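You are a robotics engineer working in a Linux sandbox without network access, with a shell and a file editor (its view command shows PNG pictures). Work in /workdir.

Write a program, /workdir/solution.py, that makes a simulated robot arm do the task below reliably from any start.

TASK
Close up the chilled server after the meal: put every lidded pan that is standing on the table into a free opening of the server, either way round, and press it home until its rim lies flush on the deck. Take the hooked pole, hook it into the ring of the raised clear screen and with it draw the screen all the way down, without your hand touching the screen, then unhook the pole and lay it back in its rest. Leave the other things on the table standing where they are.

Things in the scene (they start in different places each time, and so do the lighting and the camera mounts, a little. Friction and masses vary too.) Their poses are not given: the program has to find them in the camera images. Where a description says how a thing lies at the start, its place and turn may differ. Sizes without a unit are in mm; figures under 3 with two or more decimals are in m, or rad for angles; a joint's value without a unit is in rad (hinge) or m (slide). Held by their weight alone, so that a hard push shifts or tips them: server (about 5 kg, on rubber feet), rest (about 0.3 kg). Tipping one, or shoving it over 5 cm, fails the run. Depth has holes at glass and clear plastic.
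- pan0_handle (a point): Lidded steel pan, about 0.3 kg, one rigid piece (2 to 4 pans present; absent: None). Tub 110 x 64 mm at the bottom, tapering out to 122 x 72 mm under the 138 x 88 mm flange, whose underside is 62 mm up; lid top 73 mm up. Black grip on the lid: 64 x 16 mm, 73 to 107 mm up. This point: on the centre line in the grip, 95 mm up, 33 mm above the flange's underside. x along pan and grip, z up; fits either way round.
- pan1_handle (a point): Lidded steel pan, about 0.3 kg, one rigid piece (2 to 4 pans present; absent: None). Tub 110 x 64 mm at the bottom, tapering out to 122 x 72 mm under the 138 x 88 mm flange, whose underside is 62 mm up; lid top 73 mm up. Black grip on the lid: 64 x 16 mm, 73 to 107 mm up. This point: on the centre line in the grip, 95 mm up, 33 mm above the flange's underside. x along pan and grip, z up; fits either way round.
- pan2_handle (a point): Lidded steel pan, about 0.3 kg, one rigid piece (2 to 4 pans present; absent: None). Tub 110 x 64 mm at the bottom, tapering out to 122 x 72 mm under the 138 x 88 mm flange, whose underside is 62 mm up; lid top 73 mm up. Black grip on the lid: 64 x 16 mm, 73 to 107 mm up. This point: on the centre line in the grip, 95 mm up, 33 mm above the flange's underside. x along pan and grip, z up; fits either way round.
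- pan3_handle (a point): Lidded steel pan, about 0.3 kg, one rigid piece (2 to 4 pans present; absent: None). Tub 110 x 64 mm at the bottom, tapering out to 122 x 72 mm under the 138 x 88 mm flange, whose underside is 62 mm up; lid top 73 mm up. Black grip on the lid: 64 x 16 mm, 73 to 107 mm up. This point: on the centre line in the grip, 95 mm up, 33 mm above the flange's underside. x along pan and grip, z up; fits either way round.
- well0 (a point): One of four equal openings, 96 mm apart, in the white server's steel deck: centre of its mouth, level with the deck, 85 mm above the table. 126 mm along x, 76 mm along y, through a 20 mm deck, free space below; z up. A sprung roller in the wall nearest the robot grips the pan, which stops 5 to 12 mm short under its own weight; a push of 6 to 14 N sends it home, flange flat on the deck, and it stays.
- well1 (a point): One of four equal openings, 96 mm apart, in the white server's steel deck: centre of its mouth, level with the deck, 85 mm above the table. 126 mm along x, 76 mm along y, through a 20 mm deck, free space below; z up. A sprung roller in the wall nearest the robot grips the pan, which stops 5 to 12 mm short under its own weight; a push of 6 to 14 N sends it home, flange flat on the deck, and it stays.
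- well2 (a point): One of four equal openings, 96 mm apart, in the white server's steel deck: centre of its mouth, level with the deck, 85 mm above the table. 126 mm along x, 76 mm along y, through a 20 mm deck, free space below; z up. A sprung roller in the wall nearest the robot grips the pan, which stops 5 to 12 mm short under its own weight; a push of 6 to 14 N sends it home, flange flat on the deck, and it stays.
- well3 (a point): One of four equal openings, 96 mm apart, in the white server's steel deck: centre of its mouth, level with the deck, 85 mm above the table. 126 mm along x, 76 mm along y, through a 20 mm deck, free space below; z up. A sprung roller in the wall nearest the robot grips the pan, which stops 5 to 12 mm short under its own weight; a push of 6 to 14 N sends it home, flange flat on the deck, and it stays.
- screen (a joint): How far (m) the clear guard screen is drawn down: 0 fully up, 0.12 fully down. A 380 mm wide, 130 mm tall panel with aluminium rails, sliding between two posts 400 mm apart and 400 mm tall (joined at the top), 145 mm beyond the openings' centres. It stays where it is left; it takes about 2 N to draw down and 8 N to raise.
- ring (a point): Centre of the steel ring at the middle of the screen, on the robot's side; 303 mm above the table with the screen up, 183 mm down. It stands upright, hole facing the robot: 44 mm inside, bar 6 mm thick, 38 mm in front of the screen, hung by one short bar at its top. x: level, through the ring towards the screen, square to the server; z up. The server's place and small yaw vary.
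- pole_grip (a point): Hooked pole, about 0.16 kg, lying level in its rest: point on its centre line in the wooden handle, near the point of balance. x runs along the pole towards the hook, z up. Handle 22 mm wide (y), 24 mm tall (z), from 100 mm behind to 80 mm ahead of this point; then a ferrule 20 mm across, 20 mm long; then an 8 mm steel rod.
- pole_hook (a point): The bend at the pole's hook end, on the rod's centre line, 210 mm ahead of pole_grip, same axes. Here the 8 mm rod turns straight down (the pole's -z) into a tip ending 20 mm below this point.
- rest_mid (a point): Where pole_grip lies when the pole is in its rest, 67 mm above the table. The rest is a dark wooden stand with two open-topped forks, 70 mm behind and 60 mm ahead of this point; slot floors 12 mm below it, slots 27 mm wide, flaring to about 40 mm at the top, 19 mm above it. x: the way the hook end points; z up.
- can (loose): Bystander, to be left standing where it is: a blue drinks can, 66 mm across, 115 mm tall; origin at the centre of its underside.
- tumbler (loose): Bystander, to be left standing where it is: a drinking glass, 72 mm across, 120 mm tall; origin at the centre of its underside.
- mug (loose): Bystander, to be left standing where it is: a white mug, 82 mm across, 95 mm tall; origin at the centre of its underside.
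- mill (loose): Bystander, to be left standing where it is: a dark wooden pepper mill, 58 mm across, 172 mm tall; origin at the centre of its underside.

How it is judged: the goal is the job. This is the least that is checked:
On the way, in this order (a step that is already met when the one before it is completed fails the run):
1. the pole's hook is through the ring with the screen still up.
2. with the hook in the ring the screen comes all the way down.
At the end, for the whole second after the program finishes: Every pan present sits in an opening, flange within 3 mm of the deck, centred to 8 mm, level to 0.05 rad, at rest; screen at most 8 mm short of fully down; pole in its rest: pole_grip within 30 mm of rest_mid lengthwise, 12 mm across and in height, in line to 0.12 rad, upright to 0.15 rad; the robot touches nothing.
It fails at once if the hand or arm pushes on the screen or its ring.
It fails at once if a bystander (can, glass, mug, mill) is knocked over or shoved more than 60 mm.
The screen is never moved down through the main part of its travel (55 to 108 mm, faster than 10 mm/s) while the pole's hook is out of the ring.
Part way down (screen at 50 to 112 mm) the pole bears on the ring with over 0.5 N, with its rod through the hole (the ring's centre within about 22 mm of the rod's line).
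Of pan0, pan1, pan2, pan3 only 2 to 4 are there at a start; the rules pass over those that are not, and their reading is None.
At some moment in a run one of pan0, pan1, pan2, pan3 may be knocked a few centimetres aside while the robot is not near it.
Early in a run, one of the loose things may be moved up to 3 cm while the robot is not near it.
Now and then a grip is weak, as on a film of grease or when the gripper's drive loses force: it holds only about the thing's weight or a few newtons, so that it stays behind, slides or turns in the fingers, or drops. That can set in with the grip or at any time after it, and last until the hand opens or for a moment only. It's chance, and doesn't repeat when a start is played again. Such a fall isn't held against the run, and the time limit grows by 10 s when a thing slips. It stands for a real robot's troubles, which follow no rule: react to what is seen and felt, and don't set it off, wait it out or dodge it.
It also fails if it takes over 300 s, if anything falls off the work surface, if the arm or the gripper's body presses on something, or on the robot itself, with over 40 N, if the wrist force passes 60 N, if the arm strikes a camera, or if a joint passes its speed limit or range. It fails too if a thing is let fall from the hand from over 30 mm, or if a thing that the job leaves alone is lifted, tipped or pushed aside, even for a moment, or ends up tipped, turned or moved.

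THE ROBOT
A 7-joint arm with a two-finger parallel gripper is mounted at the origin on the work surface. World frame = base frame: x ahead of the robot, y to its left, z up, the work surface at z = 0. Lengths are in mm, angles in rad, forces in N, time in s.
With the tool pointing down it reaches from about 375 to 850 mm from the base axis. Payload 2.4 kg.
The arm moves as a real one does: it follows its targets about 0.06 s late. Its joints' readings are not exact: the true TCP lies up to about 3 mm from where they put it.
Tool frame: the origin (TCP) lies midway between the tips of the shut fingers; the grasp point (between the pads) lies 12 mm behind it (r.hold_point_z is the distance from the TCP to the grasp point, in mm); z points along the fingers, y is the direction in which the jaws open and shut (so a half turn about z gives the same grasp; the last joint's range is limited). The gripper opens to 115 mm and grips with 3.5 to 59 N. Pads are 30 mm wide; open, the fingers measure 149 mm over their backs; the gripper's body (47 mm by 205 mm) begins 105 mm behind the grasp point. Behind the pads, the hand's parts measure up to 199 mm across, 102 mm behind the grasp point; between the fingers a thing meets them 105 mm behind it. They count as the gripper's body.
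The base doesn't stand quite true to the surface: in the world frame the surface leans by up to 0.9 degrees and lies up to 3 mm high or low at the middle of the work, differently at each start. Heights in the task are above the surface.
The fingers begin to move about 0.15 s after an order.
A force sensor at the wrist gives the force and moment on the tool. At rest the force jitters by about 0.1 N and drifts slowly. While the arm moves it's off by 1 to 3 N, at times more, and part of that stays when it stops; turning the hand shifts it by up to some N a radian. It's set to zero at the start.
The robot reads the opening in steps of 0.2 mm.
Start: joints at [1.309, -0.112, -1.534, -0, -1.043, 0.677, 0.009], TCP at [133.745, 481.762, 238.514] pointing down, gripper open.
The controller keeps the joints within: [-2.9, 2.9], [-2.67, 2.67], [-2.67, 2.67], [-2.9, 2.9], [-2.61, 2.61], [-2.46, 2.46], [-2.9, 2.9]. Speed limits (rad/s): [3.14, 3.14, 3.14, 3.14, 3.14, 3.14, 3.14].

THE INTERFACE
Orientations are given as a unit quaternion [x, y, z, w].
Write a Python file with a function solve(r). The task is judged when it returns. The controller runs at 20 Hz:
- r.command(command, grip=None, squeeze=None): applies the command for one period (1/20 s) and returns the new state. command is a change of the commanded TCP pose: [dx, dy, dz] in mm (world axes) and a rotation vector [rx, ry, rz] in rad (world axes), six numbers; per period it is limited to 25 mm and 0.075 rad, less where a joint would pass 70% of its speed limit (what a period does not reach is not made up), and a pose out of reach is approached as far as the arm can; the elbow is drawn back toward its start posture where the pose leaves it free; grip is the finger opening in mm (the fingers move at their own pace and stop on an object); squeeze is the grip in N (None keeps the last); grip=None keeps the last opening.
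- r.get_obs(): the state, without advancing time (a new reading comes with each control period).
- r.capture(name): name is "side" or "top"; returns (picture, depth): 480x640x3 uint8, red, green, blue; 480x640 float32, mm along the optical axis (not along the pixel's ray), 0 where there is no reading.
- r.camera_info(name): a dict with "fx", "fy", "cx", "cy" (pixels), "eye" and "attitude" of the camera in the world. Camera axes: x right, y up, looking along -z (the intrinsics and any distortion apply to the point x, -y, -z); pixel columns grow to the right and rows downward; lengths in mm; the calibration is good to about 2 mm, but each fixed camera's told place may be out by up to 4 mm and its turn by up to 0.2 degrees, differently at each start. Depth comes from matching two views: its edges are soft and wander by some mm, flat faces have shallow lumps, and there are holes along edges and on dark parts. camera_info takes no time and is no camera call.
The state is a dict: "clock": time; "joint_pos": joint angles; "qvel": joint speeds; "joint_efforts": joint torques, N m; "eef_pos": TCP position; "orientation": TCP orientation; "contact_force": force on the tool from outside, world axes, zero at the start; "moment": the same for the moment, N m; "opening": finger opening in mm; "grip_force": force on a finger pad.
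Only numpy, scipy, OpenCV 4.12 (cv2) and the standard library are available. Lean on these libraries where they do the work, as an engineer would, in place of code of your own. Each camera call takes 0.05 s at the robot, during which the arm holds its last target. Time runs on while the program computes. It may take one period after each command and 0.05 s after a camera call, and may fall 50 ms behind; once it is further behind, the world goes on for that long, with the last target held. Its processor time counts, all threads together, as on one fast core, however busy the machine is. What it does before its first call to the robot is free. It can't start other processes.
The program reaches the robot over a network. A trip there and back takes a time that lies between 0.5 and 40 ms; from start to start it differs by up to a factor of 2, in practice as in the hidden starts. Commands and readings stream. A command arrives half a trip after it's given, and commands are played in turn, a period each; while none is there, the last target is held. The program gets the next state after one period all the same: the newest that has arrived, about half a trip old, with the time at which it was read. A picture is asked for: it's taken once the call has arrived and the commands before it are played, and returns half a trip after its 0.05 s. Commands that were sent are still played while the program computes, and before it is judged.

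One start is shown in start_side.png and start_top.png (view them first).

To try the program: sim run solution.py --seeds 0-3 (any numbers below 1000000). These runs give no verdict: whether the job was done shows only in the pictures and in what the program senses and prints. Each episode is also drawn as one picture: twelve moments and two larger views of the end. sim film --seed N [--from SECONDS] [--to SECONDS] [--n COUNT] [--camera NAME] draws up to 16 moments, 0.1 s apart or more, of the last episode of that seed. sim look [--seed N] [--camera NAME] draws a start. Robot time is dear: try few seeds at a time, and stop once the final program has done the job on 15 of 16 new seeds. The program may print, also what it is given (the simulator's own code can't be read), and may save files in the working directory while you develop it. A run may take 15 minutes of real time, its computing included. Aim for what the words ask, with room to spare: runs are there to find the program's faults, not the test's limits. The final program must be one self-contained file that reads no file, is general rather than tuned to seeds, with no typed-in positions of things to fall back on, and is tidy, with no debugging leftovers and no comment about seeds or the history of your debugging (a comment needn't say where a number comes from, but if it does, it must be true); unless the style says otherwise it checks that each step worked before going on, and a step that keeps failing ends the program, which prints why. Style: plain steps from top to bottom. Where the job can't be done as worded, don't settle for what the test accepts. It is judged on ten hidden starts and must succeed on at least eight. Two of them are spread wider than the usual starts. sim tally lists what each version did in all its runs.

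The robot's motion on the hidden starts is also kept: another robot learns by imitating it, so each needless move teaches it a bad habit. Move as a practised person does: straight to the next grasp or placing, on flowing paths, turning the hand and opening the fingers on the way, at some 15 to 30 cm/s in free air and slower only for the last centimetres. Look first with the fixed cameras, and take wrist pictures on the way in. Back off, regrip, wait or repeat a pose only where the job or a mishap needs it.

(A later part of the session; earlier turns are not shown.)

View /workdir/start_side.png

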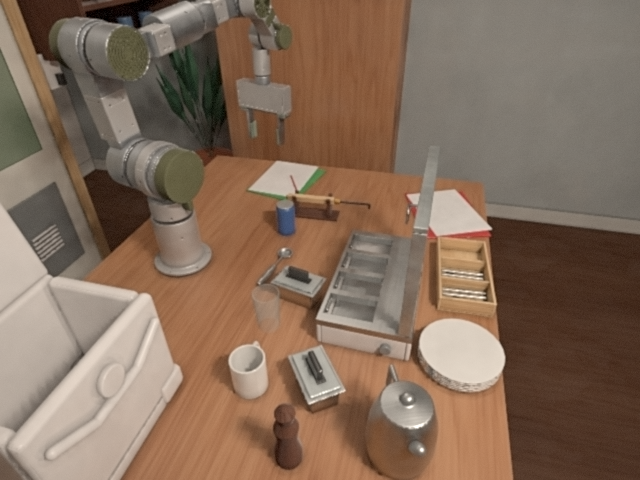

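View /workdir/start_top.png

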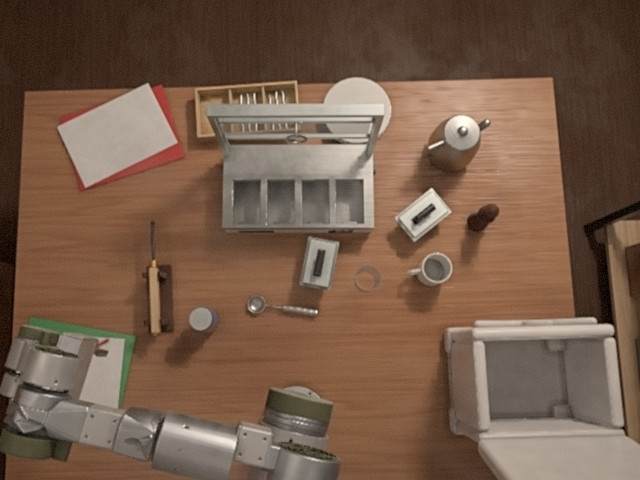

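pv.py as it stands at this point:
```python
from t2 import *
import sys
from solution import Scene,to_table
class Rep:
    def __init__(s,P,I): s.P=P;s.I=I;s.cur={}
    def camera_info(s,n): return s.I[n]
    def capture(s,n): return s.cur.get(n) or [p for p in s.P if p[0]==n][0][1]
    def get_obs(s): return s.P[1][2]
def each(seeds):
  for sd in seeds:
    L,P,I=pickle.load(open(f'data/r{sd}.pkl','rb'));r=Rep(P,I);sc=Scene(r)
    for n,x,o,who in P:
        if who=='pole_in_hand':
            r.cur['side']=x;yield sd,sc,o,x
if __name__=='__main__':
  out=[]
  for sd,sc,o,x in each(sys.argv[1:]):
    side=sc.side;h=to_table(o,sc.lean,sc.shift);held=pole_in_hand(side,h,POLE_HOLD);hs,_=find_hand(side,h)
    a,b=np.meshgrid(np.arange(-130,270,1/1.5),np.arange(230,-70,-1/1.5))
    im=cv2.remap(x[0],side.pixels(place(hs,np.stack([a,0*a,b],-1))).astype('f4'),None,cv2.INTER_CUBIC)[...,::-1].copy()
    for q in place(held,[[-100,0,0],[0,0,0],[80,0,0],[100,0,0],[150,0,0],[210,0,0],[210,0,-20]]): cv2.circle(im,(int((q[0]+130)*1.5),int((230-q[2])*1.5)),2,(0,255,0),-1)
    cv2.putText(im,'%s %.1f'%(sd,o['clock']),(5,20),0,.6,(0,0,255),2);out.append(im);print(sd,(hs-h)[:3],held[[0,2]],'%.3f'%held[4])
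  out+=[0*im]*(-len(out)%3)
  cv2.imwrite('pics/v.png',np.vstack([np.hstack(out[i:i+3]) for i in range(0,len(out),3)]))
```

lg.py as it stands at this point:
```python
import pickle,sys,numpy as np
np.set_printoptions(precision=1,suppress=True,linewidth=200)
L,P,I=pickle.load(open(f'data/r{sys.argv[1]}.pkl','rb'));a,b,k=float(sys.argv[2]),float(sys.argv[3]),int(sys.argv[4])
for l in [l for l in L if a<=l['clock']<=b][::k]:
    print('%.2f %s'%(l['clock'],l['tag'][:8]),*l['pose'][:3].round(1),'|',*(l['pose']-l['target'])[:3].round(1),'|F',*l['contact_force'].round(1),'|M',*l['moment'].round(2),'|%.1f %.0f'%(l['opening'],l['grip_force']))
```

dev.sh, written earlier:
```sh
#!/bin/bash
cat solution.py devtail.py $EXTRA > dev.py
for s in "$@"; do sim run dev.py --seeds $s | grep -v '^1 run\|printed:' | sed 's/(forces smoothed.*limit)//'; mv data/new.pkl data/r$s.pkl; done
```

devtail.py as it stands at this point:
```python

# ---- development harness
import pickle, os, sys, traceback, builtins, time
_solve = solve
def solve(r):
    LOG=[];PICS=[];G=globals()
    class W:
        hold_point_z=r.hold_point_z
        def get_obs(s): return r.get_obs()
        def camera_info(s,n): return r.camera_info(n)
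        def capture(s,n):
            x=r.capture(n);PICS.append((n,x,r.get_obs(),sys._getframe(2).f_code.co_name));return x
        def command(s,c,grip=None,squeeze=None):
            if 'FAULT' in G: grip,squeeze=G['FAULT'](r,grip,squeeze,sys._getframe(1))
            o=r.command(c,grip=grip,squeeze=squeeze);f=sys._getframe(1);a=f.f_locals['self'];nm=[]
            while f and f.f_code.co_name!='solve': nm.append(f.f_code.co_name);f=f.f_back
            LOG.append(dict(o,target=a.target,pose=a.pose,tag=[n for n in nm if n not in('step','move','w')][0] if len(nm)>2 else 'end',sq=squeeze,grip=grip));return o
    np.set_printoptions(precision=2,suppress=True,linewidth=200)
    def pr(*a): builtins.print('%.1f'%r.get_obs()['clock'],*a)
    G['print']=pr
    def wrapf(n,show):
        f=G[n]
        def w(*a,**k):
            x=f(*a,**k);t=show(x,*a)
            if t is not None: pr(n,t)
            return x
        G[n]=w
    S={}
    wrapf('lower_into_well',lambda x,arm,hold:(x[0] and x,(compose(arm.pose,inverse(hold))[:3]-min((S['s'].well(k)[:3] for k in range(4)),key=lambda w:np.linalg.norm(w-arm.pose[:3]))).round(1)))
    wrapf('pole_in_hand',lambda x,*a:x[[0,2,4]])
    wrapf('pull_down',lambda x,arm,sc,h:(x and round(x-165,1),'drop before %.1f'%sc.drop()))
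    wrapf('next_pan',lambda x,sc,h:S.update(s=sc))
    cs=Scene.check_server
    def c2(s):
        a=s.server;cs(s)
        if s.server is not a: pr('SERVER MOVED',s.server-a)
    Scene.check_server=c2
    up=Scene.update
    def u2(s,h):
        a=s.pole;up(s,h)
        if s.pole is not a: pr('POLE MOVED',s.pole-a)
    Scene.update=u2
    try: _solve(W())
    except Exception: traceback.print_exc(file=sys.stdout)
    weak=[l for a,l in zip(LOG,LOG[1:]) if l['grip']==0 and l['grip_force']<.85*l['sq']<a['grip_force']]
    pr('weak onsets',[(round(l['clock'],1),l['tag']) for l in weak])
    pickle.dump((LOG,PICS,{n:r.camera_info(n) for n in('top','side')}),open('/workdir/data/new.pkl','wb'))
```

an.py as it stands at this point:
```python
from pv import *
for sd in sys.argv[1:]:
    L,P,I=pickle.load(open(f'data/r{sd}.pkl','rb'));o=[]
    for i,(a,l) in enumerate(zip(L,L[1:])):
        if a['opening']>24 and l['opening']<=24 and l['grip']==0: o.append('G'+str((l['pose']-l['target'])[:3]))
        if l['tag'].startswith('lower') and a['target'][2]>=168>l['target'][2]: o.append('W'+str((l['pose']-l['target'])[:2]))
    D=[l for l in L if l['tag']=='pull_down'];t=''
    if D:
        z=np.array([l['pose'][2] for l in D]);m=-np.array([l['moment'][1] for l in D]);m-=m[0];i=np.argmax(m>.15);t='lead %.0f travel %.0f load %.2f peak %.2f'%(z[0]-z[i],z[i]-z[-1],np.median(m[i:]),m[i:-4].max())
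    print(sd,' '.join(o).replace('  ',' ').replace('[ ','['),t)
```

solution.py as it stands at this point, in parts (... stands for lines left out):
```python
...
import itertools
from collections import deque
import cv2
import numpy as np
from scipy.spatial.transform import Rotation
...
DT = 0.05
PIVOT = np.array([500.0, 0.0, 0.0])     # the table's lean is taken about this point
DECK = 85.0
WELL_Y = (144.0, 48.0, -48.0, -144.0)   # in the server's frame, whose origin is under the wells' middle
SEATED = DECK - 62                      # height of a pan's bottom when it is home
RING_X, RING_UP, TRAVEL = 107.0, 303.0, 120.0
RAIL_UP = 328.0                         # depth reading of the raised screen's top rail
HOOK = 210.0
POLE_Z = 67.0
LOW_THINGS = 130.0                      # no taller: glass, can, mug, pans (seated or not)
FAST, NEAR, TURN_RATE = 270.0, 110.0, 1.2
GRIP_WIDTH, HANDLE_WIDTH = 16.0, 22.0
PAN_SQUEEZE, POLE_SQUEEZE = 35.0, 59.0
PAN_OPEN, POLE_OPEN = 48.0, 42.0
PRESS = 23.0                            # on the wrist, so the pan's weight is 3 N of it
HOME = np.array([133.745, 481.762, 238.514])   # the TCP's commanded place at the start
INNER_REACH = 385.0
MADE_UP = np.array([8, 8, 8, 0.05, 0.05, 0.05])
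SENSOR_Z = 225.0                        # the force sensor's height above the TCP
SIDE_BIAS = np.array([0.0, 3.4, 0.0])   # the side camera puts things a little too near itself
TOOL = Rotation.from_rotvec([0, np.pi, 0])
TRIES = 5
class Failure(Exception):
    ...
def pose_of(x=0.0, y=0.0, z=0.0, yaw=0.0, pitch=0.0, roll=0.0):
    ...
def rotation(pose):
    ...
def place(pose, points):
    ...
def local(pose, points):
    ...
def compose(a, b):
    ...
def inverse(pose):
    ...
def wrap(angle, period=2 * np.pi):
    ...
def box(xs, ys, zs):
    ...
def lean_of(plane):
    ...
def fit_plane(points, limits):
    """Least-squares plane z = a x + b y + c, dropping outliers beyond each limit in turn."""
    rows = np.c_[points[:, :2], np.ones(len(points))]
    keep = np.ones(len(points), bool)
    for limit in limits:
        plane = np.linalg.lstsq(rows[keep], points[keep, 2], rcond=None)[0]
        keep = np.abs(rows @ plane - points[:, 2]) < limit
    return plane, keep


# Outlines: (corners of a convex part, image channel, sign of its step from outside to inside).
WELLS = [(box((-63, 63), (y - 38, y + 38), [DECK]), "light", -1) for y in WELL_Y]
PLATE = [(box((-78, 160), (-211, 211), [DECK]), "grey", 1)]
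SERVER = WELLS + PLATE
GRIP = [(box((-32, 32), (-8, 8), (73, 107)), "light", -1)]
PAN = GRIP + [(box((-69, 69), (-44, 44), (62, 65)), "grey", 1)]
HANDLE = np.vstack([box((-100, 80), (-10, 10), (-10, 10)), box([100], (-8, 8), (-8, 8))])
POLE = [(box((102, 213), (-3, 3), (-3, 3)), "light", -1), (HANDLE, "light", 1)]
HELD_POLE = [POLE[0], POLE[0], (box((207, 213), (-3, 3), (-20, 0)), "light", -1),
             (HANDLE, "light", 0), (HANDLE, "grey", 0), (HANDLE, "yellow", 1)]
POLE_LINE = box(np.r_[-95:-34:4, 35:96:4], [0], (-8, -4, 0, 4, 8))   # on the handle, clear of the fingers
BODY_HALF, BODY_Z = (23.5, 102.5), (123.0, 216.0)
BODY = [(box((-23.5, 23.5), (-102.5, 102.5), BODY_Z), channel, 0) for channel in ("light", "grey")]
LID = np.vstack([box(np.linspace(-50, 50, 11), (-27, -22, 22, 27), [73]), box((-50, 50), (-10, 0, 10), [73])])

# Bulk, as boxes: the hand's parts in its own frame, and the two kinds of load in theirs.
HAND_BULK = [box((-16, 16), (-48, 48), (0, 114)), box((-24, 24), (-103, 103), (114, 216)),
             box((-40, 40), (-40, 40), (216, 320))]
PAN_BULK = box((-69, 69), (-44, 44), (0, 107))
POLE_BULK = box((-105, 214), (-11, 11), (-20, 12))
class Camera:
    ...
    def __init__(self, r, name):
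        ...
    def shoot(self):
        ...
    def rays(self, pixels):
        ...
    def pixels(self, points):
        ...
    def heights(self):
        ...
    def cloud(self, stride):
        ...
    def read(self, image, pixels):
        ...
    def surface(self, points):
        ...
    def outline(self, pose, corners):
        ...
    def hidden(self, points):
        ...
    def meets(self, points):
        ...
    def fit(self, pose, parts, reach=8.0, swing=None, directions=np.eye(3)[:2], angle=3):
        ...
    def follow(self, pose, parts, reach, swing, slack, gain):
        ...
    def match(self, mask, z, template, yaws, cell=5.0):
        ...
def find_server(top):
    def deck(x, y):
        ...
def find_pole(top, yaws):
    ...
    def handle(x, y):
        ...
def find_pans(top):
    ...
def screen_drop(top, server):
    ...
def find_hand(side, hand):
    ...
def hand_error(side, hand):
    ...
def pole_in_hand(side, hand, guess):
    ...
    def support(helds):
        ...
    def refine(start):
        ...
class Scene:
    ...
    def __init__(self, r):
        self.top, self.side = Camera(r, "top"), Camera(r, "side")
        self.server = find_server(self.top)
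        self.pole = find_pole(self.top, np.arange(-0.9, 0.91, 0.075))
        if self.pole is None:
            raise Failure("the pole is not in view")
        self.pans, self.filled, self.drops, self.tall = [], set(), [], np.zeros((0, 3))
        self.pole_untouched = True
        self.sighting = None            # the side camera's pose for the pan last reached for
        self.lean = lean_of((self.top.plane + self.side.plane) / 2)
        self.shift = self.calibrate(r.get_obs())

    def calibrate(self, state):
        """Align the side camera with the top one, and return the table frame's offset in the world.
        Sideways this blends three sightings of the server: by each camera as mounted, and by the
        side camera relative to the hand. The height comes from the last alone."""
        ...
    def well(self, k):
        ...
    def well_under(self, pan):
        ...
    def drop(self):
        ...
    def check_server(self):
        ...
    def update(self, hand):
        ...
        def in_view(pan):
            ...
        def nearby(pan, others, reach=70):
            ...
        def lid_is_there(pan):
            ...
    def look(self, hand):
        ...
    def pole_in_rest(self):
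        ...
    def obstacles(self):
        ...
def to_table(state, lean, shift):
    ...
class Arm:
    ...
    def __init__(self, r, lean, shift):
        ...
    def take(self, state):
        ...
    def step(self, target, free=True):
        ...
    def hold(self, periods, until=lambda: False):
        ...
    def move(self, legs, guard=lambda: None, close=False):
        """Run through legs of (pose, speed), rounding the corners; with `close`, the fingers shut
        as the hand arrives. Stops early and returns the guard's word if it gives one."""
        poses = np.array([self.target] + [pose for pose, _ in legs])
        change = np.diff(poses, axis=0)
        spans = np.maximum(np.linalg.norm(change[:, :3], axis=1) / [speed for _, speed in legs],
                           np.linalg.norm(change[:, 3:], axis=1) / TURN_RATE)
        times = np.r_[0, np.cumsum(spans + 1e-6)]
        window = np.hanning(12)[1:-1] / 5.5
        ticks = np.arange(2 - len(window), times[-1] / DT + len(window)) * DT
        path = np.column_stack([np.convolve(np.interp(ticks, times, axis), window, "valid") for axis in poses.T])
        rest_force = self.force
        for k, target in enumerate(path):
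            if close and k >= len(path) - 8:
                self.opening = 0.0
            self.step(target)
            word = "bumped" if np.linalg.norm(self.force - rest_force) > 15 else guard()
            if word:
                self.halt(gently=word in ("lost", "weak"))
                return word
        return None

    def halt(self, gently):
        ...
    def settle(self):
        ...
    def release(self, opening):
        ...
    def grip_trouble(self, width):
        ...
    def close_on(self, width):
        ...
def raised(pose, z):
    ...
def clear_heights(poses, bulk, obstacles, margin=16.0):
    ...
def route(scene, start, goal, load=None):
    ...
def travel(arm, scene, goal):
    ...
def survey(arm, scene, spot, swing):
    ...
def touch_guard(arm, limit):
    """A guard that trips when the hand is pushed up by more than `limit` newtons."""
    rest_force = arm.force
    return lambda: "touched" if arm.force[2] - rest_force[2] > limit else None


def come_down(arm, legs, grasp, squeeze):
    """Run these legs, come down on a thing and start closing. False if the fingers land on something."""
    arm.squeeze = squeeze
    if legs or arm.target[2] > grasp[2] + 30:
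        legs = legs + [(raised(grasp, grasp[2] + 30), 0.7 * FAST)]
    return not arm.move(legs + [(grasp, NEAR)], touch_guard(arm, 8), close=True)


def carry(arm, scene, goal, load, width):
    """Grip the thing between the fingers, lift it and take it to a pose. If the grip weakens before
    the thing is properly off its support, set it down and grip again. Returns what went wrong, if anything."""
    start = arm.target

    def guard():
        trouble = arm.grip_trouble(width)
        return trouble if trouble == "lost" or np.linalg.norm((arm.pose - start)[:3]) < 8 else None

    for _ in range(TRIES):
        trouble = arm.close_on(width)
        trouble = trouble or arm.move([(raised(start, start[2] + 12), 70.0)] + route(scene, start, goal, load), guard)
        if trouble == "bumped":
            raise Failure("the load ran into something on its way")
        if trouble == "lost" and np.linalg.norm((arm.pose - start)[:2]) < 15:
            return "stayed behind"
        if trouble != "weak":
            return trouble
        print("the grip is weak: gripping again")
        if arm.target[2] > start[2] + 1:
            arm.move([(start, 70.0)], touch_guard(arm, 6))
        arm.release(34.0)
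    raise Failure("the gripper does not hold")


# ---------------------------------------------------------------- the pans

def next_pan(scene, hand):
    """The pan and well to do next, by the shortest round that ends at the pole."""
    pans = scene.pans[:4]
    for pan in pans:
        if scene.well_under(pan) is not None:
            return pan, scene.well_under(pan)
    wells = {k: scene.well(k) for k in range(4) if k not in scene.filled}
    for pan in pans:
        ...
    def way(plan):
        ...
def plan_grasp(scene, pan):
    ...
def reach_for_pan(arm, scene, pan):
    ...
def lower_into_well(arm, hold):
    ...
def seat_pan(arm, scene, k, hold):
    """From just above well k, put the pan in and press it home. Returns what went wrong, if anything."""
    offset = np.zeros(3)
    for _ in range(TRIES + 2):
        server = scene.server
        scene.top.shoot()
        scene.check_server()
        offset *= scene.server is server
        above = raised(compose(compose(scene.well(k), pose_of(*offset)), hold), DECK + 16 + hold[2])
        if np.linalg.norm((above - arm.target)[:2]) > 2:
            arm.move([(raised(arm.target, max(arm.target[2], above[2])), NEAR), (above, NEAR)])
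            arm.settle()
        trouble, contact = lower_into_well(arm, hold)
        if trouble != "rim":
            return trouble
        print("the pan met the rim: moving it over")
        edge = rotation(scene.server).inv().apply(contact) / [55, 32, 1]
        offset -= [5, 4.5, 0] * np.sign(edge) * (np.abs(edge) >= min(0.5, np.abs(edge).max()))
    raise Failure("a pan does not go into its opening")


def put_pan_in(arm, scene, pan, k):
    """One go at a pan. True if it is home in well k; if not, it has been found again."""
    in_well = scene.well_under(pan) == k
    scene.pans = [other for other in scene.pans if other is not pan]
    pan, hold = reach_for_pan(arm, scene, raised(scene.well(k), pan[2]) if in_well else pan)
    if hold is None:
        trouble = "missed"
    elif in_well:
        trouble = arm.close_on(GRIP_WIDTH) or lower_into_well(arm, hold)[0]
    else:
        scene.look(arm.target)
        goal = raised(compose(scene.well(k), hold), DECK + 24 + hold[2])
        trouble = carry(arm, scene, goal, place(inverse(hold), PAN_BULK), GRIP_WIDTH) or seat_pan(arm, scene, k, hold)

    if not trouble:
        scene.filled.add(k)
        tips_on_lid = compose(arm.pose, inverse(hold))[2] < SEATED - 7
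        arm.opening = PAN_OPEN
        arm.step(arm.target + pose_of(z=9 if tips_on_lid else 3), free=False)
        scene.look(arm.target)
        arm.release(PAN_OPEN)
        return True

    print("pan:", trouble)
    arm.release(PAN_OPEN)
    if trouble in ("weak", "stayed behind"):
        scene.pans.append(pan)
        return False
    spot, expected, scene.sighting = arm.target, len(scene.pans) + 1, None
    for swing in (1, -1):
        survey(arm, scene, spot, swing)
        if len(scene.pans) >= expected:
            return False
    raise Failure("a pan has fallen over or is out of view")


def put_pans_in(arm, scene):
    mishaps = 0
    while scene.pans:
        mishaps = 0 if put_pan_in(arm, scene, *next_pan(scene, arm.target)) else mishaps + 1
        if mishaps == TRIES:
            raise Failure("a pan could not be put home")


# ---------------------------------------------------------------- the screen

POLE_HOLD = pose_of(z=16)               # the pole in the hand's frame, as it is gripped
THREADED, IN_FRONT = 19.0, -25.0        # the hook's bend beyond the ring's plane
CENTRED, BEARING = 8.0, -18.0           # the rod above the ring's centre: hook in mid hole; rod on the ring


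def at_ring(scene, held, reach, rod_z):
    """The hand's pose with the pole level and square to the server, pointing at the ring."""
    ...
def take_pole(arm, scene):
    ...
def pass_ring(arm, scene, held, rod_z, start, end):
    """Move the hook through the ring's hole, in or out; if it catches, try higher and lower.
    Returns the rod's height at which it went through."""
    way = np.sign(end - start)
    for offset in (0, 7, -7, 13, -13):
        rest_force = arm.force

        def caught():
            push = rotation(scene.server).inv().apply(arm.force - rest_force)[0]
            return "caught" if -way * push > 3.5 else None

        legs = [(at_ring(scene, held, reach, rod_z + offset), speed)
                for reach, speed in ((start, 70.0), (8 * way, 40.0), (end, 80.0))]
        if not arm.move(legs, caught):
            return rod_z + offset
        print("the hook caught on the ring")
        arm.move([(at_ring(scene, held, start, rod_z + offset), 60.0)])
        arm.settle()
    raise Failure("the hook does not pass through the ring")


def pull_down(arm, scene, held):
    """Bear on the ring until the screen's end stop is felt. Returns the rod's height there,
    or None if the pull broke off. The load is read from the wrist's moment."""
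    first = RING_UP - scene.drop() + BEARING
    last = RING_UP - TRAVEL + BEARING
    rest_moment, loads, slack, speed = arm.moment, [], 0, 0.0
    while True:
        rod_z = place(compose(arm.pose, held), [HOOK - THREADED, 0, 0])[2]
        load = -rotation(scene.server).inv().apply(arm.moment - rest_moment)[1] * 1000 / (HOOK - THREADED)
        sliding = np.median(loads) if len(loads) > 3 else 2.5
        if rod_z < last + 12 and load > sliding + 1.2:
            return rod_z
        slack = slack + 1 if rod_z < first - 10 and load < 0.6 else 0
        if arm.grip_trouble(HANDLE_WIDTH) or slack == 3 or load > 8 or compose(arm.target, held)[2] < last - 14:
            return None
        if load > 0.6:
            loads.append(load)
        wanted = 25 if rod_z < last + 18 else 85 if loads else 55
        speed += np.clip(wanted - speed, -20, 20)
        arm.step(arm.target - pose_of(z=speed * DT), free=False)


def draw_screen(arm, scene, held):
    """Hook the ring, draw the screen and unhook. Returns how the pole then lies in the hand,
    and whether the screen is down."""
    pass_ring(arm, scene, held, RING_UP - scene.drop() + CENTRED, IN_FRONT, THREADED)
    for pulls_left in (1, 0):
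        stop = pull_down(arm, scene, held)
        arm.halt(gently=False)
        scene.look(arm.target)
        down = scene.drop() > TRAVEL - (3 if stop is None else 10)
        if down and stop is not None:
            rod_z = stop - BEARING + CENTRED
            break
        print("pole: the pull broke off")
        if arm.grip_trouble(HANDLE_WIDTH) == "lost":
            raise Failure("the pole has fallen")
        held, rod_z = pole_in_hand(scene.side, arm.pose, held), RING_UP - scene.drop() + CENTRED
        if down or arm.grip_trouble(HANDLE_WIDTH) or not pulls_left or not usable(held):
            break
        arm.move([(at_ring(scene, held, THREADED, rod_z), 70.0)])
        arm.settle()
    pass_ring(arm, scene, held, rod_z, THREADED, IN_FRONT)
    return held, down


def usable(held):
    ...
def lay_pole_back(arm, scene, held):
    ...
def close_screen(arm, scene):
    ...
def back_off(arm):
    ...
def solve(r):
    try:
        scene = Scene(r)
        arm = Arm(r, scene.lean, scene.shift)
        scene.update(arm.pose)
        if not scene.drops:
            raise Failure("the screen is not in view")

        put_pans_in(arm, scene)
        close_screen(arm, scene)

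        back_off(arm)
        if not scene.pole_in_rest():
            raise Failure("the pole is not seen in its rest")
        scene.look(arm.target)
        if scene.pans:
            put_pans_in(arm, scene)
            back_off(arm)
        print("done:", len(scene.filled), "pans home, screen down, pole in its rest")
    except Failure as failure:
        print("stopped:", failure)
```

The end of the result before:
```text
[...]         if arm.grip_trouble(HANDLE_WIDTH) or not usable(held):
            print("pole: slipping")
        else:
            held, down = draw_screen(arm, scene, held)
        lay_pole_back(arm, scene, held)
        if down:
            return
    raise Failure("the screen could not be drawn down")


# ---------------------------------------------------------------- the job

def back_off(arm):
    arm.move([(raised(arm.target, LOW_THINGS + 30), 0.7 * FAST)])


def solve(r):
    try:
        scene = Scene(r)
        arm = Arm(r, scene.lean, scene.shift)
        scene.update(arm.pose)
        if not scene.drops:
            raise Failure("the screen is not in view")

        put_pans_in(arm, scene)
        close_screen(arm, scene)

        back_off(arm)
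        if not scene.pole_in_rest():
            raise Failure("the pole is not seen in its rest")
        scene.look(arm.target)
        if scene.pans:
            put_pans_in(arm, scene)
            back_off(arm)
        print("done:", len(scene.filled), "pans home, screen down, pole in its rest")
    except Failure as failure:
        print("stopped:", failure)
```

```bash
cd /workdir; python3 - <<'E'
s=open('solution.py').read()
def rep(a,b):
    global s
    assert s.count(a)==1,a
    s=s.replace(a,b)
def between(a,b,new):
    global s
    i=s.index(a);j=s.index(b,i);s=s[:i]+new+s[j:]
rep('''        rest_force = self.force
        for k, target''','''        limit = np.linalg.norm(self.force) + 13
        for k, target''')
rep("np.linalg.norm(self.force - rest_force) > 15","np.linalg.norm(self.force) > limit")
rep('''    rest_force = arm.force
    return lambda: "touched" if arm.force[2] - rest_force[2] > limit else None''','''    limit += min(arm.force[2], 3)
    return lambda: "touched" if arm.force[2] > limit else None''')
between("def carry(","# ---------------------------------------------------------------- the pans",'''def carry(arm, scene, goal, load, width):
    """Grip the thing between the fingers, lift it and take it to a pose. If the grip weakens while
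    the thing is still over its place, set it down and grip again. Returns what went wrong, if anything."""
    start = arm.target

    def guard():
        trouble = arm.grip_trouble(width)
        return trouble if trouble == "lost" or np.linalg.norm((arm.target - start)[:2]) < 4 else None

    for _ in range(TRIES):
        trouble = arm.close_on(width)
        trouble = trouble or arm.move([(start + pose_of(z=12), 70.0)] + route(scene, start, goal, load), guard)
        if trouble == "weak" and arm.target[2] > start[2] + 1:
            legs = [(raised(start, arm.target[2]), NEAR), (raised(start, min(arm.target[2], start[2] + 30)), FAST)]
            arm.move(legs + [(start, 45.0)], touch_guard(arm, 6))
            trouble = "lost" if arm.grip_trouble(width) == "lost" else "weak"
        if trouble == "bumped":
            raise Failure("the load ran into something on its way")
        if trouble == "lost" and np.linalg.norm((arm.pose - start)[:2]) < 15:
            return "stayed behind"
        if trouble != "weak":
            return trouble
        print("the grip is weak: gripping again")
        arm.release(34.0)
        if arm.target[2] > start[2] + 1:
            arm.move([(start, NEAR)], touch_guard(arm, 6), close=True)
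    raise Failure("the gripper does not hold")


''')
between('''    spot, expected, scene.sighting''','''# ---------------------------------------------------------------- the screen''','''    scene.sighting = None
    look_for_pans(arm, scene)
    return False


def look_for_pans(arm, scene):
    """Look from one side of where the hand is, and if a pan is still missing, from the other."""
    spot = arm.target
    for swing in (1, -1):
        survey(arm, scene, spot, swing)
        if len(scene.pans) + len(scene.filled) >= scene.pan_count:
            return
    raise Failure("a pan has fallen over or is out of view")


def put_pans_in(arm, scene):
    mishaps = 0
    while scene.pans or len(scene.filled) < scene.pan_count:
        if not scene.pans:
            look_for_pans(arm, scene)
        mishaps = 0 if put_pan_in(arm, scene, *next_pan(scene, arm.target)) else mishaps + 1
        if mishaps == TRIES:
            raise Failure("a pan could not be put home")


''')
rep('''        self.shift = self.calibrate(r.get_obs())
''','''        self.shift = self.calibrate(r.get_obs())
        self.update(to_table(r.get_obs(), self.lean, self.shift))
        self.pan_count = min(len(self.pans), len(WELL_Y))
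        if not self.drops:
            raise Failure("the screen is not in view")
''')
rep('''        scene.update(arm.pose)
        if not scene.drops:
            raise Failure("the screen is not in view")
''','')
rep('''def pull_down(arm, scene, held):''','''def pull_down(arm, scene, held, rod_z):''')
rep('''    """Bear on the ring until the screen's end stop is felt. Returns the rod's height there,
    or None if the pull broke off. The load is read from the wrist's moment."""
    first = RING_UP - scene.drop() + BEARING''','''    """From mid hole, bear on the ring until the screen's end stop is felt. Returns the rod's height
    there, or None if the pull broke off. The load is read from the wrist's moment."""
    first = rod_z - CENTRED + BEARING''')
rep("rod_z < first - 10","rod_z < first - 12")
rep("    pass_ring(arm, scene, held, RING_UP - scene.drop() + CENTRED, IN_FRONT, THREADED)","    rod_z = pass_ring(arm, scene, held, RING_UP - scene.drop() + CENTRED, IN_FRONT, THREADED)")
rep("pull_down(arm, scene, held)\n","pull_down(arm, scene, held, rod_z)\n")
rep('''        offset *= scene.server is server
''','''        if scene.server is not server:
            offset[:] = 0
''')
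rep("        scene.server = ","        scene.server = ") if 0 else None
open('solution.py','w').write(s)
t=open('devtail.py').read()
t=t.replace("lambda x,arm,sc,h:(x and","lambda x,arm,sc,h,z:(x and").replace("    weak=[","""    sc=S['s'];pr('final',[np.r_[local(sc.well(k),p[:3])].round(1) for p in find_pans(sc.top) for k in [sc.well_under(p)] if k is not None],'drop',sc.drops[-1:])
    weak=[""")
open('devtail.py','w').write(t)
E
cat > v2.py <<'E'
from pv import *
A=[]
for sd in (3,4,7,11,19,12,26,9,28,13,21,5,15):
    L,P,I=pickle.load(open(f'data/r{sd}.pkl','rb'))
    i=[k for k,l in enumerate(L) if l['tag']=='pass_ring'][0]
    g=[k for k in range(i) if L[k]['opening']>30][-1]
    M=lambda ls:np.mean([l['moment'][1] for l in ls])
    e=len(L);j=[k for k in range(e) if L[k]['opening']<23][-1]
    A.append([M(L[g+18:g+26])-M(L[g-12:g-2]),M(L[j-22:j-14])-M(L[j+5:])])
print(np.array(A).T*1e3/1.6,np.median(A,0)*1e3/1.6)
E
python3 v2.py; ./dev.sh 40 41 42 43 44 45; python3 an.py 40 41 42 43 44 45 | sed 's/G\[[^]]*\]//g; s/W\[[^]]*\]//g'
```

```text
[[ 15.8   3.7   3.6  14.3   7.8   9.9   7.7  16.   21.2   9.1  10.5  27.4  12.5]
 [  7.8  23.9  22.4  24.  -11.1  23.5  25.1  -0.8  -0.   15.6  21.3  19.5  36. ]] [10.5 21.3]
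seed 40: ran (48.75 s, 1.34 s of it while the program computed)
  peaks : {'wrist_N': 29.02, 'joint_speed': 0.46}
    8.4 lower_into_well (None, array([2.1, 0.1, 1.6]))
    17.1 lower_into_well (None, array([ 3.2,  0.1, -0.3]))
    24.2 lower_into_well (None, array([ 0.2,  0.7, -0. ]))
    32.8 lower_into_well (None, array([ 0. ,  0.8, -0.6]))
    37.8 pole_in_hand [ 0. 16.  0.]
    41.4 pull_down (np.float64(-1.4), 'drop before 17.1')
    47.3 done: 4 pans home, screen down, pole in its rest
    47.3 final [array([-3.8, -2.4,  1.2]), array([-3.6, -1.8, -0. ]), array([-3.8,  0. ,  0.2]), array([-4.7,  1.1,  0.7])] drop [np.float32(121.56711)]
    47.3 weak onsets []
seed 40 drawn, picture: /workdir/pics/film_68_40.png
seed 41: ran (41.06 s, 0.97 s of it while the program computed)
  peaks : {'wrist_N': 23.12, 'joint_speed': 0.51}
    7.9 lower_into_well (None, array([1.5, 0.5, 0.7]))
    15.8 lower_into_well (None, array([4.5, 0.4, 0.1]))
    23.7 lower_into_well (None, array([ 4.7,  1.6, -0.4]))
    29.7 pole_in_hand [-0.97 13.9   0.01]
    33.4 pull_down (np.float64(-5.3), 'drop before 22.2')
    39.6 done: 3 pans home, screen down, pole in its rest
    39.7 final [array([-6. ,  0.2, -1.9]), array([-5.3, -0.5, -2.6]), array([-6.6, -1.3, -0.1])] drop [np.float32(122.781006)]
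    39.7 weak onsets []
seed 41 drawn, picture: /workdir/pics/film_69_41.png
seed 42: ran (48.47 s, 1.22 s of it while the program computed)
  peaks : {'wrist_N': 27.55, 'joint_speed': 0.52}
    8.0 lower_into_well (None, array([-1.6,  0.1,  1.3]))
    15.9 lower_into_well (None, array([ 2.6, -0.2, -2.5]))
    23.7 lower_into_well (None, array([-1.8, -0.1, -0.9]))
    31.1 lower_into_well (None, array([ 2.7,  0. , -1.2]))
    36.7 pole_in_hand [-7.92 14.14  0.01]
    40.6 pull_down (np.float64(-4.9), 'drop before 2.0')
    47.0 done: 4 pans home, screen down, pole in its rest
    47.0 final [array([-5. , -3.4,  1.3]), array([-5.1, -1.1,  0.3]), array([-5. , -0.2, -2. ]), array([-6.1,  1.3, -0.9])] drop [np.float32(120.825516)]
    47.0 weak onsets []
seed 42 drawn, picture: /workdir/pics/film_70_42.png
seed 43: ran (32.9 s, 0.67 s of it while the program computed)
  peaks : {'wrist_N': 24.19, 'joint_speed': 0.38}
    9.2 lower_into_well (None, array([-0.1,  0.4,  0.6]))
    16.4 lower_into_well (None, array([ 0.2, -0.7, -0.3]))
    22.0 pole_in_hand [ 0. 16.  0.]
    25.6 pull_down (np.float64(-1.0), 'drop before 13.7')
    31.6 done: 2 pans home, screen down, pole in its rest
    31.6 final [array([-3.7,  2.5, -1.2]), array([-3.3,  0.4,  1.5])] drop [np.float32(119.88562)]
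    31.6 weak onsets []
seed 43 drawn, picture: /workdir/pics/film_71_43.png
seed 44: ran (40.38 s, 0.82 s of it while the program computed)
  peaks : {'wrist_N': 28.75, 'joint_speed': 0.45}
    9.1 lower_into_well (None, array([-1.3, -0.1, -0.2]))
    16.7 lower_into_well (None, array([ 4.6, -0.3, -9.9]))
    24.6 lower_into_well (None, array([-4. ,  0.4, -0.1]))
    29.3 pole_in_hand [ 0. 16.  0.]
    33.0 pull_down (np.float64(-1.8), 'drop before 2.0')
    39.0 done: 3 pans home, screen down, pole in its rest
    39.1 final [array([-8.2,  1.5,  2.4]), array([-6.3, -6.9,  0.5]), array([-8.6, -4. ,  6.2])] drop [np.float32(120.73511)]
    39.1 weak onsets []
seed 44 drawn, picture: /workdir/pics/film_72_44.png
seed 45: ran (33.17 s, 0.65 s of it while the program computed)
  peaks : {'wrist_N': 22.78, 'joint_speed': 0.51}
    8.7 lower_into_well (None, array([4.7, 0. , 2. ]))
    15.8 lower_into_well (None, array([2.5, 0.2, 0.4]))
    21.8 pole_in_hand [-4.5  14.14  0.01]
    25.5 pull_down (np.float64(-4.9), 'drop before 16.6')
    31.8 done: 2 pans home, screen down, pole in its rest
    31.9 final [array([-3.1,  1. , -1.8]), array([-3. , -1.7, -0.6])] drop [np.float32(124.817444)]
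    31.9 weak onsets []
seed 45 drawn, picture: /workdir/pics/film_73_45.png
40          lead 25 travel 105 load 0.39 peak 0.47
41        lead 27 travel 102 load 0.38 peak 0.46
42          lead 27 travel 121 load 0.39 peak 0.46
43      lead 25 travel 108 load 0.40 peak 0.49
44        lead 24 travel 121 load 0.41 peak 0.49
45      lead 22 travel 112 load 0.39 peak 0.48
```

```bash
cd /workdir; python3 lg.py 44 15.7 17.3 2;python3 lg.py 44 23.6 25.3 2; cat > v2.py <<'E'
from pv import *
L,P,I=pickle.load(open('data/r44.pkl','rb'));r=Rep(P,I);sc=Scene(r);srv=sc.server
for n,x,o,w in P:
    if n=='top' and o['clock']>16:
        r.cur['top']=x;sc.top.shoot();print(round(o['clock'],1),(sc.top.fit(srv,PLATE,6)[0]-srv)[:2],[(k,local(sc.well(k),p[:3]),sc.top.hidden(place(p,LID)).sum()) for p in find_pans(sc.top) for k in [sc.well_under(p)] if k is not None])
a=[p for p in P if p[0]=='side'][-1][1][0][190:370,290:450];b=[p for p in P if p[0]=='top'][-1][1][0][90:270,150:390]
cv2.imwrite('pics/v.png',cv2.resize(np.hstack([a,b])[...,::-1],None,fx=4.5,fy=4.5,interpolation=2))
D=[]
for s in range(0,36,2):
    d=load(s);r=Fake(d);r.get_obs=lambda:d['obs'];sc=Scene(r);D+=[(sc,p) for p in sc.pans]
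for fx,fy,fz,z0 in((32,8,73,73),(35,10,76,73),(37,11,76,73),(35,11,78,73),(38,12,77,73),(35,8,76,73),(33,10,76,73)):
    G=[(np.vstack([box((-32,32),(-8,8),(73,107)),box((-fx,fx),(-fy,fy),(73,fz))]),'light',-1)];A=[]
    for sc,p in D:
        f=sc.top.fit(p,PAN[1:],4)[0];g,e=sc.top.fit(p,G,6);h,e2=sc.side.fit(p,G,6);A.append([*(g-f)[:2],e*100,*(h-f)[:2],e2*100])
    print(fx,fy,fz,np.mean(A,0),np.std(A,0))
E
python3 v2.py
```

View /workdir/pics/v.png

```text
15.74 lower_in 589.0 6.3 128.9 | 1.0 -0.6 10.9 |F 0.8 -0.5 -2.8 |M -0.0 -0.19 0.03 |15.9 35
15.84 lower_in 589.5 6.3 120.3 | 1.6 -0.6 8.6 |F -1.2 -0.8 1.4 |M 0.0 0.09 0.24 |15.9 35
15.94 lower_in 588.4 6.2 112.5 | 0.5 -0.6 4.1 |F -0.8 -0.8 1.0 |M 0.0 0.14 0.27 |15.9 35
16.04 lower_in 587.5 6.2 109.3 | -0.4 -0.6 4.1 |F -2.7 -0.9 3.0 |M -0.02 0.62 0.31 |15.9 35
16.14 lower_in 587.9 6.2 106.9 | -0.0 -0.6 4.7 |F -1.8 -0.6 5.1 |M -0.03 0.52 0.31 |15.9 35
16.24 lower_in 589.5 6.4 104.5 | 1.5 -0.4 4.8 |F -1.5 0.3 7.8 |M 0.03 0.35 0.32 |15.9 35
16.34 lower_in 590.8 6.5 102.4 | 2.9 -0.3 5.1 |F -0.7 0.2 7.8 |M 0.04 0.2 0.31 |15.9 35
16.44 lower_in 591.5 6.6 100.3 | 3.6 -0.3 5.3 |F -0.4 0.3 7.9 |M 0.05 0.12 0.31 |15.9 35
16.54 lower_in 591.9 6.6 98.1 | 3.9 -0.2 5.4 |F -0.5 0.3 7.6 |M 0.04 0.08 0.31 |15.9 35
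16.64 lower_in 592.0 6.6 96.2 | 4.1 -0.2 5.6 |F -2.3 0.4 17.8 |M -0.09 0.65 0.28 |15.9 43
16.74 lower_in 592.0 6.6 96.1 | 4.2 -0.2 6.1 |F -4.0 0.7 23.9 |M -0.06 1.04 0.28 |15.9 44
16.92 hold 592.0 6.6 96.1 | 4.2 -0.2 -2.9 |F 0.4 0.3 3.9 |M -0.07 0.04 0.31 |15.9 40
17.02 hold 592.1 7.3 96.3 | 4.3 0.4 -2.7 |F 0.2 4.6 5.4 |M 1.05 0.1 -0.01 |23.6 3
17.12 travel 591.8 8.4 96.4 | 3.9 1.6 -2.9 |F 0.1 3.8 5.6 |M 0.95 0.12 -0.02 |35.3 3
17.22 travel 591.6 8.5 96.4 | 3.7 1.7 -6.1 |F 0.6 6.4 5.8 |M 1.21 -0.07 0.01 |45.6 3
23.63 lower_in 570.5 198.6 164.9 | 0.4 0.6 6.9 |F 0.1 -0.8 -2.4 |M -0.01 0.03 0.0 |15.9 35
23.73 lower_in 570.4 198.6 159.4 | 0.3 0.6 9.9 |F -0.4 -0.8 -2.7 |M -0.02 0.07 -0.0 |15.9 35
23.83 lower_in 570.6 198.9 152.6 | 0.5 0.9 12.1 |F -0.8 -0.7 -2.2 |M -0.01 0.22 0.01 |15.9 35
23.93 lower_in 569.8 198.7 142.4 | -0.4 0.7 10.9 |F -0.8 -0.8 -2.8 |M -0.04 0.31 0.02 |15.9 35
24.03 lower_in 569.0 198.7 133.0 | -1.1 0.7 10.5 |F -2.2 -0.9 -2.3 |M -0.05 0.64 0.05 |15.9 35
24.13 lower_in 568.2 198.6 124.1 | -1.9 0.6 10.6 |F -4.4 -0.6 2.0 |M -0.11 1.01 0.17 |15.9 35
24.23 lower_in 567.5 198.7 115.8 | -2.3 0.7 5.3 |F -5.3 -1.0 3.2 |M -0.1 1.28 0.14 |15.9 35
24.33 lower_in 566.9 198.6 110.2 | -2.6 0.6 2.7 |F -6.5 -1.0 4.4 |M -0.15 1.5 0.14 |15.9 35
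24.43 lower_in 566.8 198.6 108.9 | -2.2 0.6 4.2 |F -6.8 -0.5 4.9 |M -0.11 1.55 0.15 |15.9 35
24.53 lower_in 566.4 198.6 106.1 | -2.0 0.6 3.8 |F -8.8 -1.3 12.5 |M -0.26 1.65 0.27 |15.9 35
24.63 lower_in 566.4 198.6 106.0 | -1.1 0.6 4.8 |F -10.9 -1.7 23.6 |M -0.35 2.17 0.27 |15.9 35
24.86 hold 566.4 198.6 105.9 | -1.1 0.6 1.7 |F 3.9 1.1 -0.3 |M 0.17 -0.42 0.03 |18.5 0
24.96 hold 569.9 198.9 101.8 | 2.3 0.9 -2.4 |F -0.9 -1.5 -0.5 |M -0.09 0.17 0.01 |29.4 0
25.06 come_dow 572.5 200.5 104.4 | 5.0 2.5 -0.9 |F -1.0 -1.6 0.3 |M -0.1 0.21 -0.0 |41.5 0
25.16 come_dow 569.7 199.1 102.1 | 2.2 1.0 -9.8 |F 0.1 0.1 -1.4 |M 0.02 0.06 0.01 |46.4 0
25.26 come_dow 565.8 197.7 105.0 | 0.2 -2.4 -20.4 |F -0.9 -0.7 -1.9 |M -0.03 0.07 0.01 |42.5 0
16.9 [ 2.  -0.7] []
20.2 [ 2.5 -1. ] [(3, array([-6. ,  1.2,  1.9]), np.int64(5))]
23.0 [ 2.7 -2.5] [(3, array([-6.4,  1.1,  0.6]), np.int64(0)), (2, array([-6.7, -7.5,  1.1]), np.int64(0))]
24.8 [ 3.1 -2.5] [(3, array([-5.5, -6.4,  1.5]), np.int64(0)), (2, array([-5.3, -6.6,  0.6]), np.int64(0))]
33.1 [ 1.8 -1. ] []
39.0 [ 1.  -1.1] [(3, array([-8.2,  1.5,  2.4]), np.int64(0)), (2, array([-6.3, -6.9,  0.5]), np.int64(0)), (0, array([-8.6, -4. ,  6.2]), np.int64(0))]
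32 8 73 [-1.9  0.9 84.9  0.6 -2.6 67.6] [ 1.5  2.2  7.7  2.   3.1 11. ]
35 10 76 [-0.6  0.4 87.8 -0.  -1.1 65.2] [ 1.   0.9  4.8  1.5  2.9 10. ]
37 11 76 [-0.   0.2 86.3 -0.2 -0.3 61.4] [0.9 0.7 3.7 1.5 2.9 9.3]
35 11 78 [-0.4  0.3 86.4 -0.1 -0.8 62.9] [1.  0.8 4.4 1.6 3.  9.7]
38 12 77 [ 0.1  0.1 81.6 -0.2 -0.  57. ] [0.9 0.7 3.5 1.9 3.2 8.7]
35 8 76 [-1.   0.6 87.7  0.2 -1.6 67.9] [ 1.1  1.2  5.8  1.6  2.8 10.8]
33 10 76 [-1.2  0.5 86.   0.2 -1.4 65.4] [ 1.3  1.4  6.4  1.6  2.9 10.4]
```

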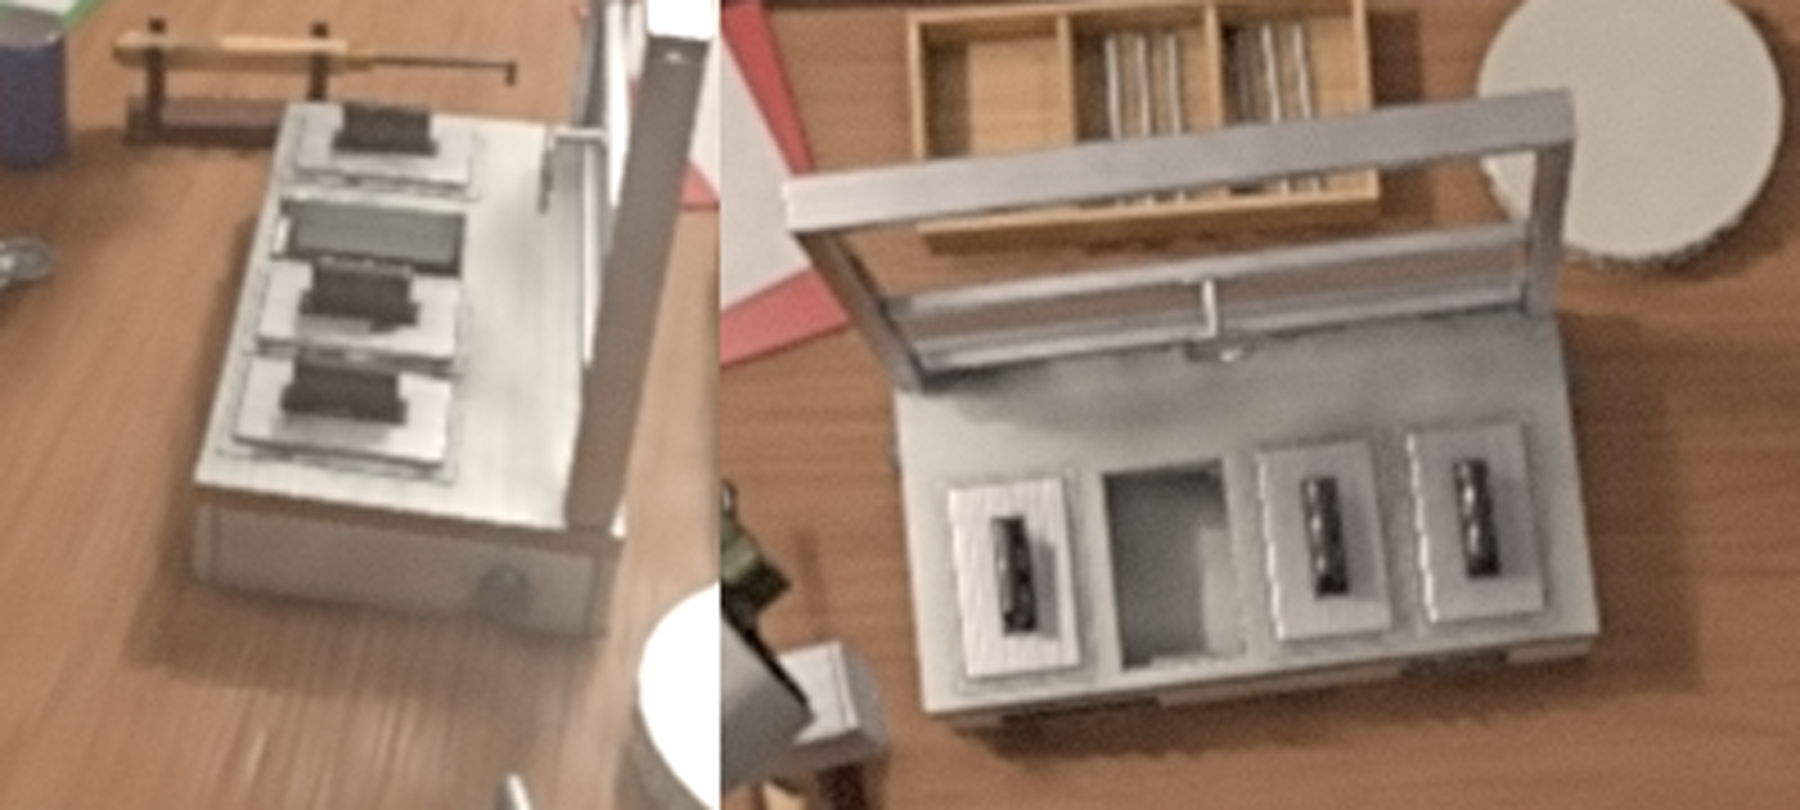

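```bash
cd /workdir; python3 - <<'E'
s=open('solution.py').read()
def rep(a,b):
    global s
    assert s.count(a)==1,a
    s=s.replace(a,b)
rep('GRIP = [(box((-32, 32), (-8, 8), (73, 107)), "light", -1)]','GRIP = [(np.vstack([box((-32, 32), (-8, 8), [107]), box((-36, 36), (-11, 11), (73, 76))]), "light", -1)]')
rep("POLE_HOLD = pose_of(z=16)               # the pole in the hand's frame, as it is gripped","POLE_HOLD = pose_of(x=-10, z=16)        # the pole in the hand's frame, gripped about where it balances")
rep("* 1000 / (HOOK - THREADED)","* 1000 / (HOOK - THREADED + held[0])")
rep("np.r_[-95:-34:4, 35:96:4]","np.r_[-95:-26:4, 42:96:4]")
open('solution.py','w').write(s)
E
OMP_NUM_THREADS=1 python3 t2.py | head -36 | awk '{printf "%s:%s/%s ",$1,$2,$3}'; echo
cat > f_drop.py <<'E'
FS={'ev':0,'t':None,'c':0,'sq':False}
def names(f):
    o=[]
    while f: o.append(f.f_code.co_name);f=f.f_back
    return o
def FAULT(r,grip,sq,f):
    n=names(f);o=r.get_obs();z=o['eef_pos'][2]
    if grip and grip>0: FS['sq']=False
    if FS['ev']==0 and 'carry' in n and z>115: FS['ev']=1;FS['sq']=True;print('INJECT weak in lift')
    elif FS['ev']==1 and 'lower_into_well' in n: FS['ev']=2;FS['t']=o['clock'];print('INJECT drop at well')
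    elif FS['ev']==2 and 'carry' in n and 'put_pan_in' in n and z>200 and o['clock']>FS['t']+5: FS['ev']=3;FS['t']=o['clock'];print('INJECT drop at top of lift')
    if FS['t'] is not None and o['clock']-FS['t']<.2: return 22.,sq
    return grip,(3.5 if FS['sq'] else sq)
E
EXTRA=f_drop.py ./dev.sh 8 20 31
```

```text
0:2/2 1:3/3 2:3/3 3:3/3 4:4/4 5:2/2 6:3/3 7:4/4 8:2/2 9:3/3 10:3/3 11:2/2 12:4/4 13:4/4 14:4/4 15:2/2 16:3/3 17:4/4 18:3/3 19:2/2 20:2/2 21:4/4 22:3/3 23:2/2 24:2/2 25:2/2 26:4/4 27:4/4 28:4/4 29:4/4 30:3/3 31:2/2 32:4/4 33:3/3 34:2/2 35:3/3 
seed 8: ran (28.17 s, 0.79 s of it while the program computed)
  peaks : {'wrist_N': 29.84, 'joint_speed': 0.42}
    5.1 INJECT weak in lift
    6.7 the grip is weak: gripping again
    9.5 INJECT drop at well
    10.1 lower_into_well (('lost', None), array([ 0.2,  0.1, 65.1]))
    10.1 pan: lost
    16.2 lower_into_well (None, array([ 0.5,  1.2, -0.3]))
    18.4 a pan has been moved
    21.3 INJECT drop at top of lift
    22.0 pan: lost
    26.9 stopped: a pan has fallen over or is out of view
    26.9 final [array([-1.7, -2. , -1.6])] drop [np.float32(19.497437)]
    26.9 weak onsets []
seed 8 drawn, picture: /workdir/pics/film_74_8.png
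seed 20: ran (48.21 s, 1.12 s of it while the program computed)
  peaks : {'wrist_N': 30.75, 'joint_speed': 0.34}
    4.2 INJECT weak in lift
    5.8 the grip is weak: gripping again
    9.0 INJECT drop at well
    9.6 lower_into_well (('lost', None), array([ 0.8,  0.6, 61.6]))
    9.6 pan: lost
    15.5 lower_into_well (None, array([0.7, 0.9, 1.8]))
    20.0 INJECT drop at top of lift
    20.7 pan: lost
    30.6 lower_into_well (None, array([2.4, 1.3, 0.6]))
    36.6 pole_in_hand [-10.  16.   0.]
    40.3 pull_down (np.float64(-0.3), 'drop before 4.7')
    46.8 done: 2 pans home, screen down, pole in its rest
    46.8 final [array([-1.8, -2.2,  0.6]), array([-1.2, -2. , -0.7])] drop [np.float32(119.754486)]
    46.8 weak onsets []
seed 20 drawn, picture: /workdir/pics/film_75_20.png
seed 31: ran (28.93 s, 0.82 s of it while the program computed)
  peaks : {'wrist_N': 31.53, 'joint_speed': 0.54}
    6.0 INJECT weak in lift
    7.6 the grip is weak: gripping again
    10.8 INJECT drop at well
    11.4 lower_into_well (('lost', None), array([ 0.8, -0.9, 61.8]))
    11.4 pan: lost
    17.4 lower_into_well (None, array([ 0.7, -0.6,  0.6]))
    22.0 INJECT drop at top of lift
    22.7 pan: lost
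    27.6 stopped: a pan has fallen over or is out of view
    27.6 final [array([-0.1,  0. ,  0.9])] drop [np.float32(18.514618)]
    27.6 weak onsets []
seed 31 drawn, picture: /workdir/pics/film_76_31.png
```

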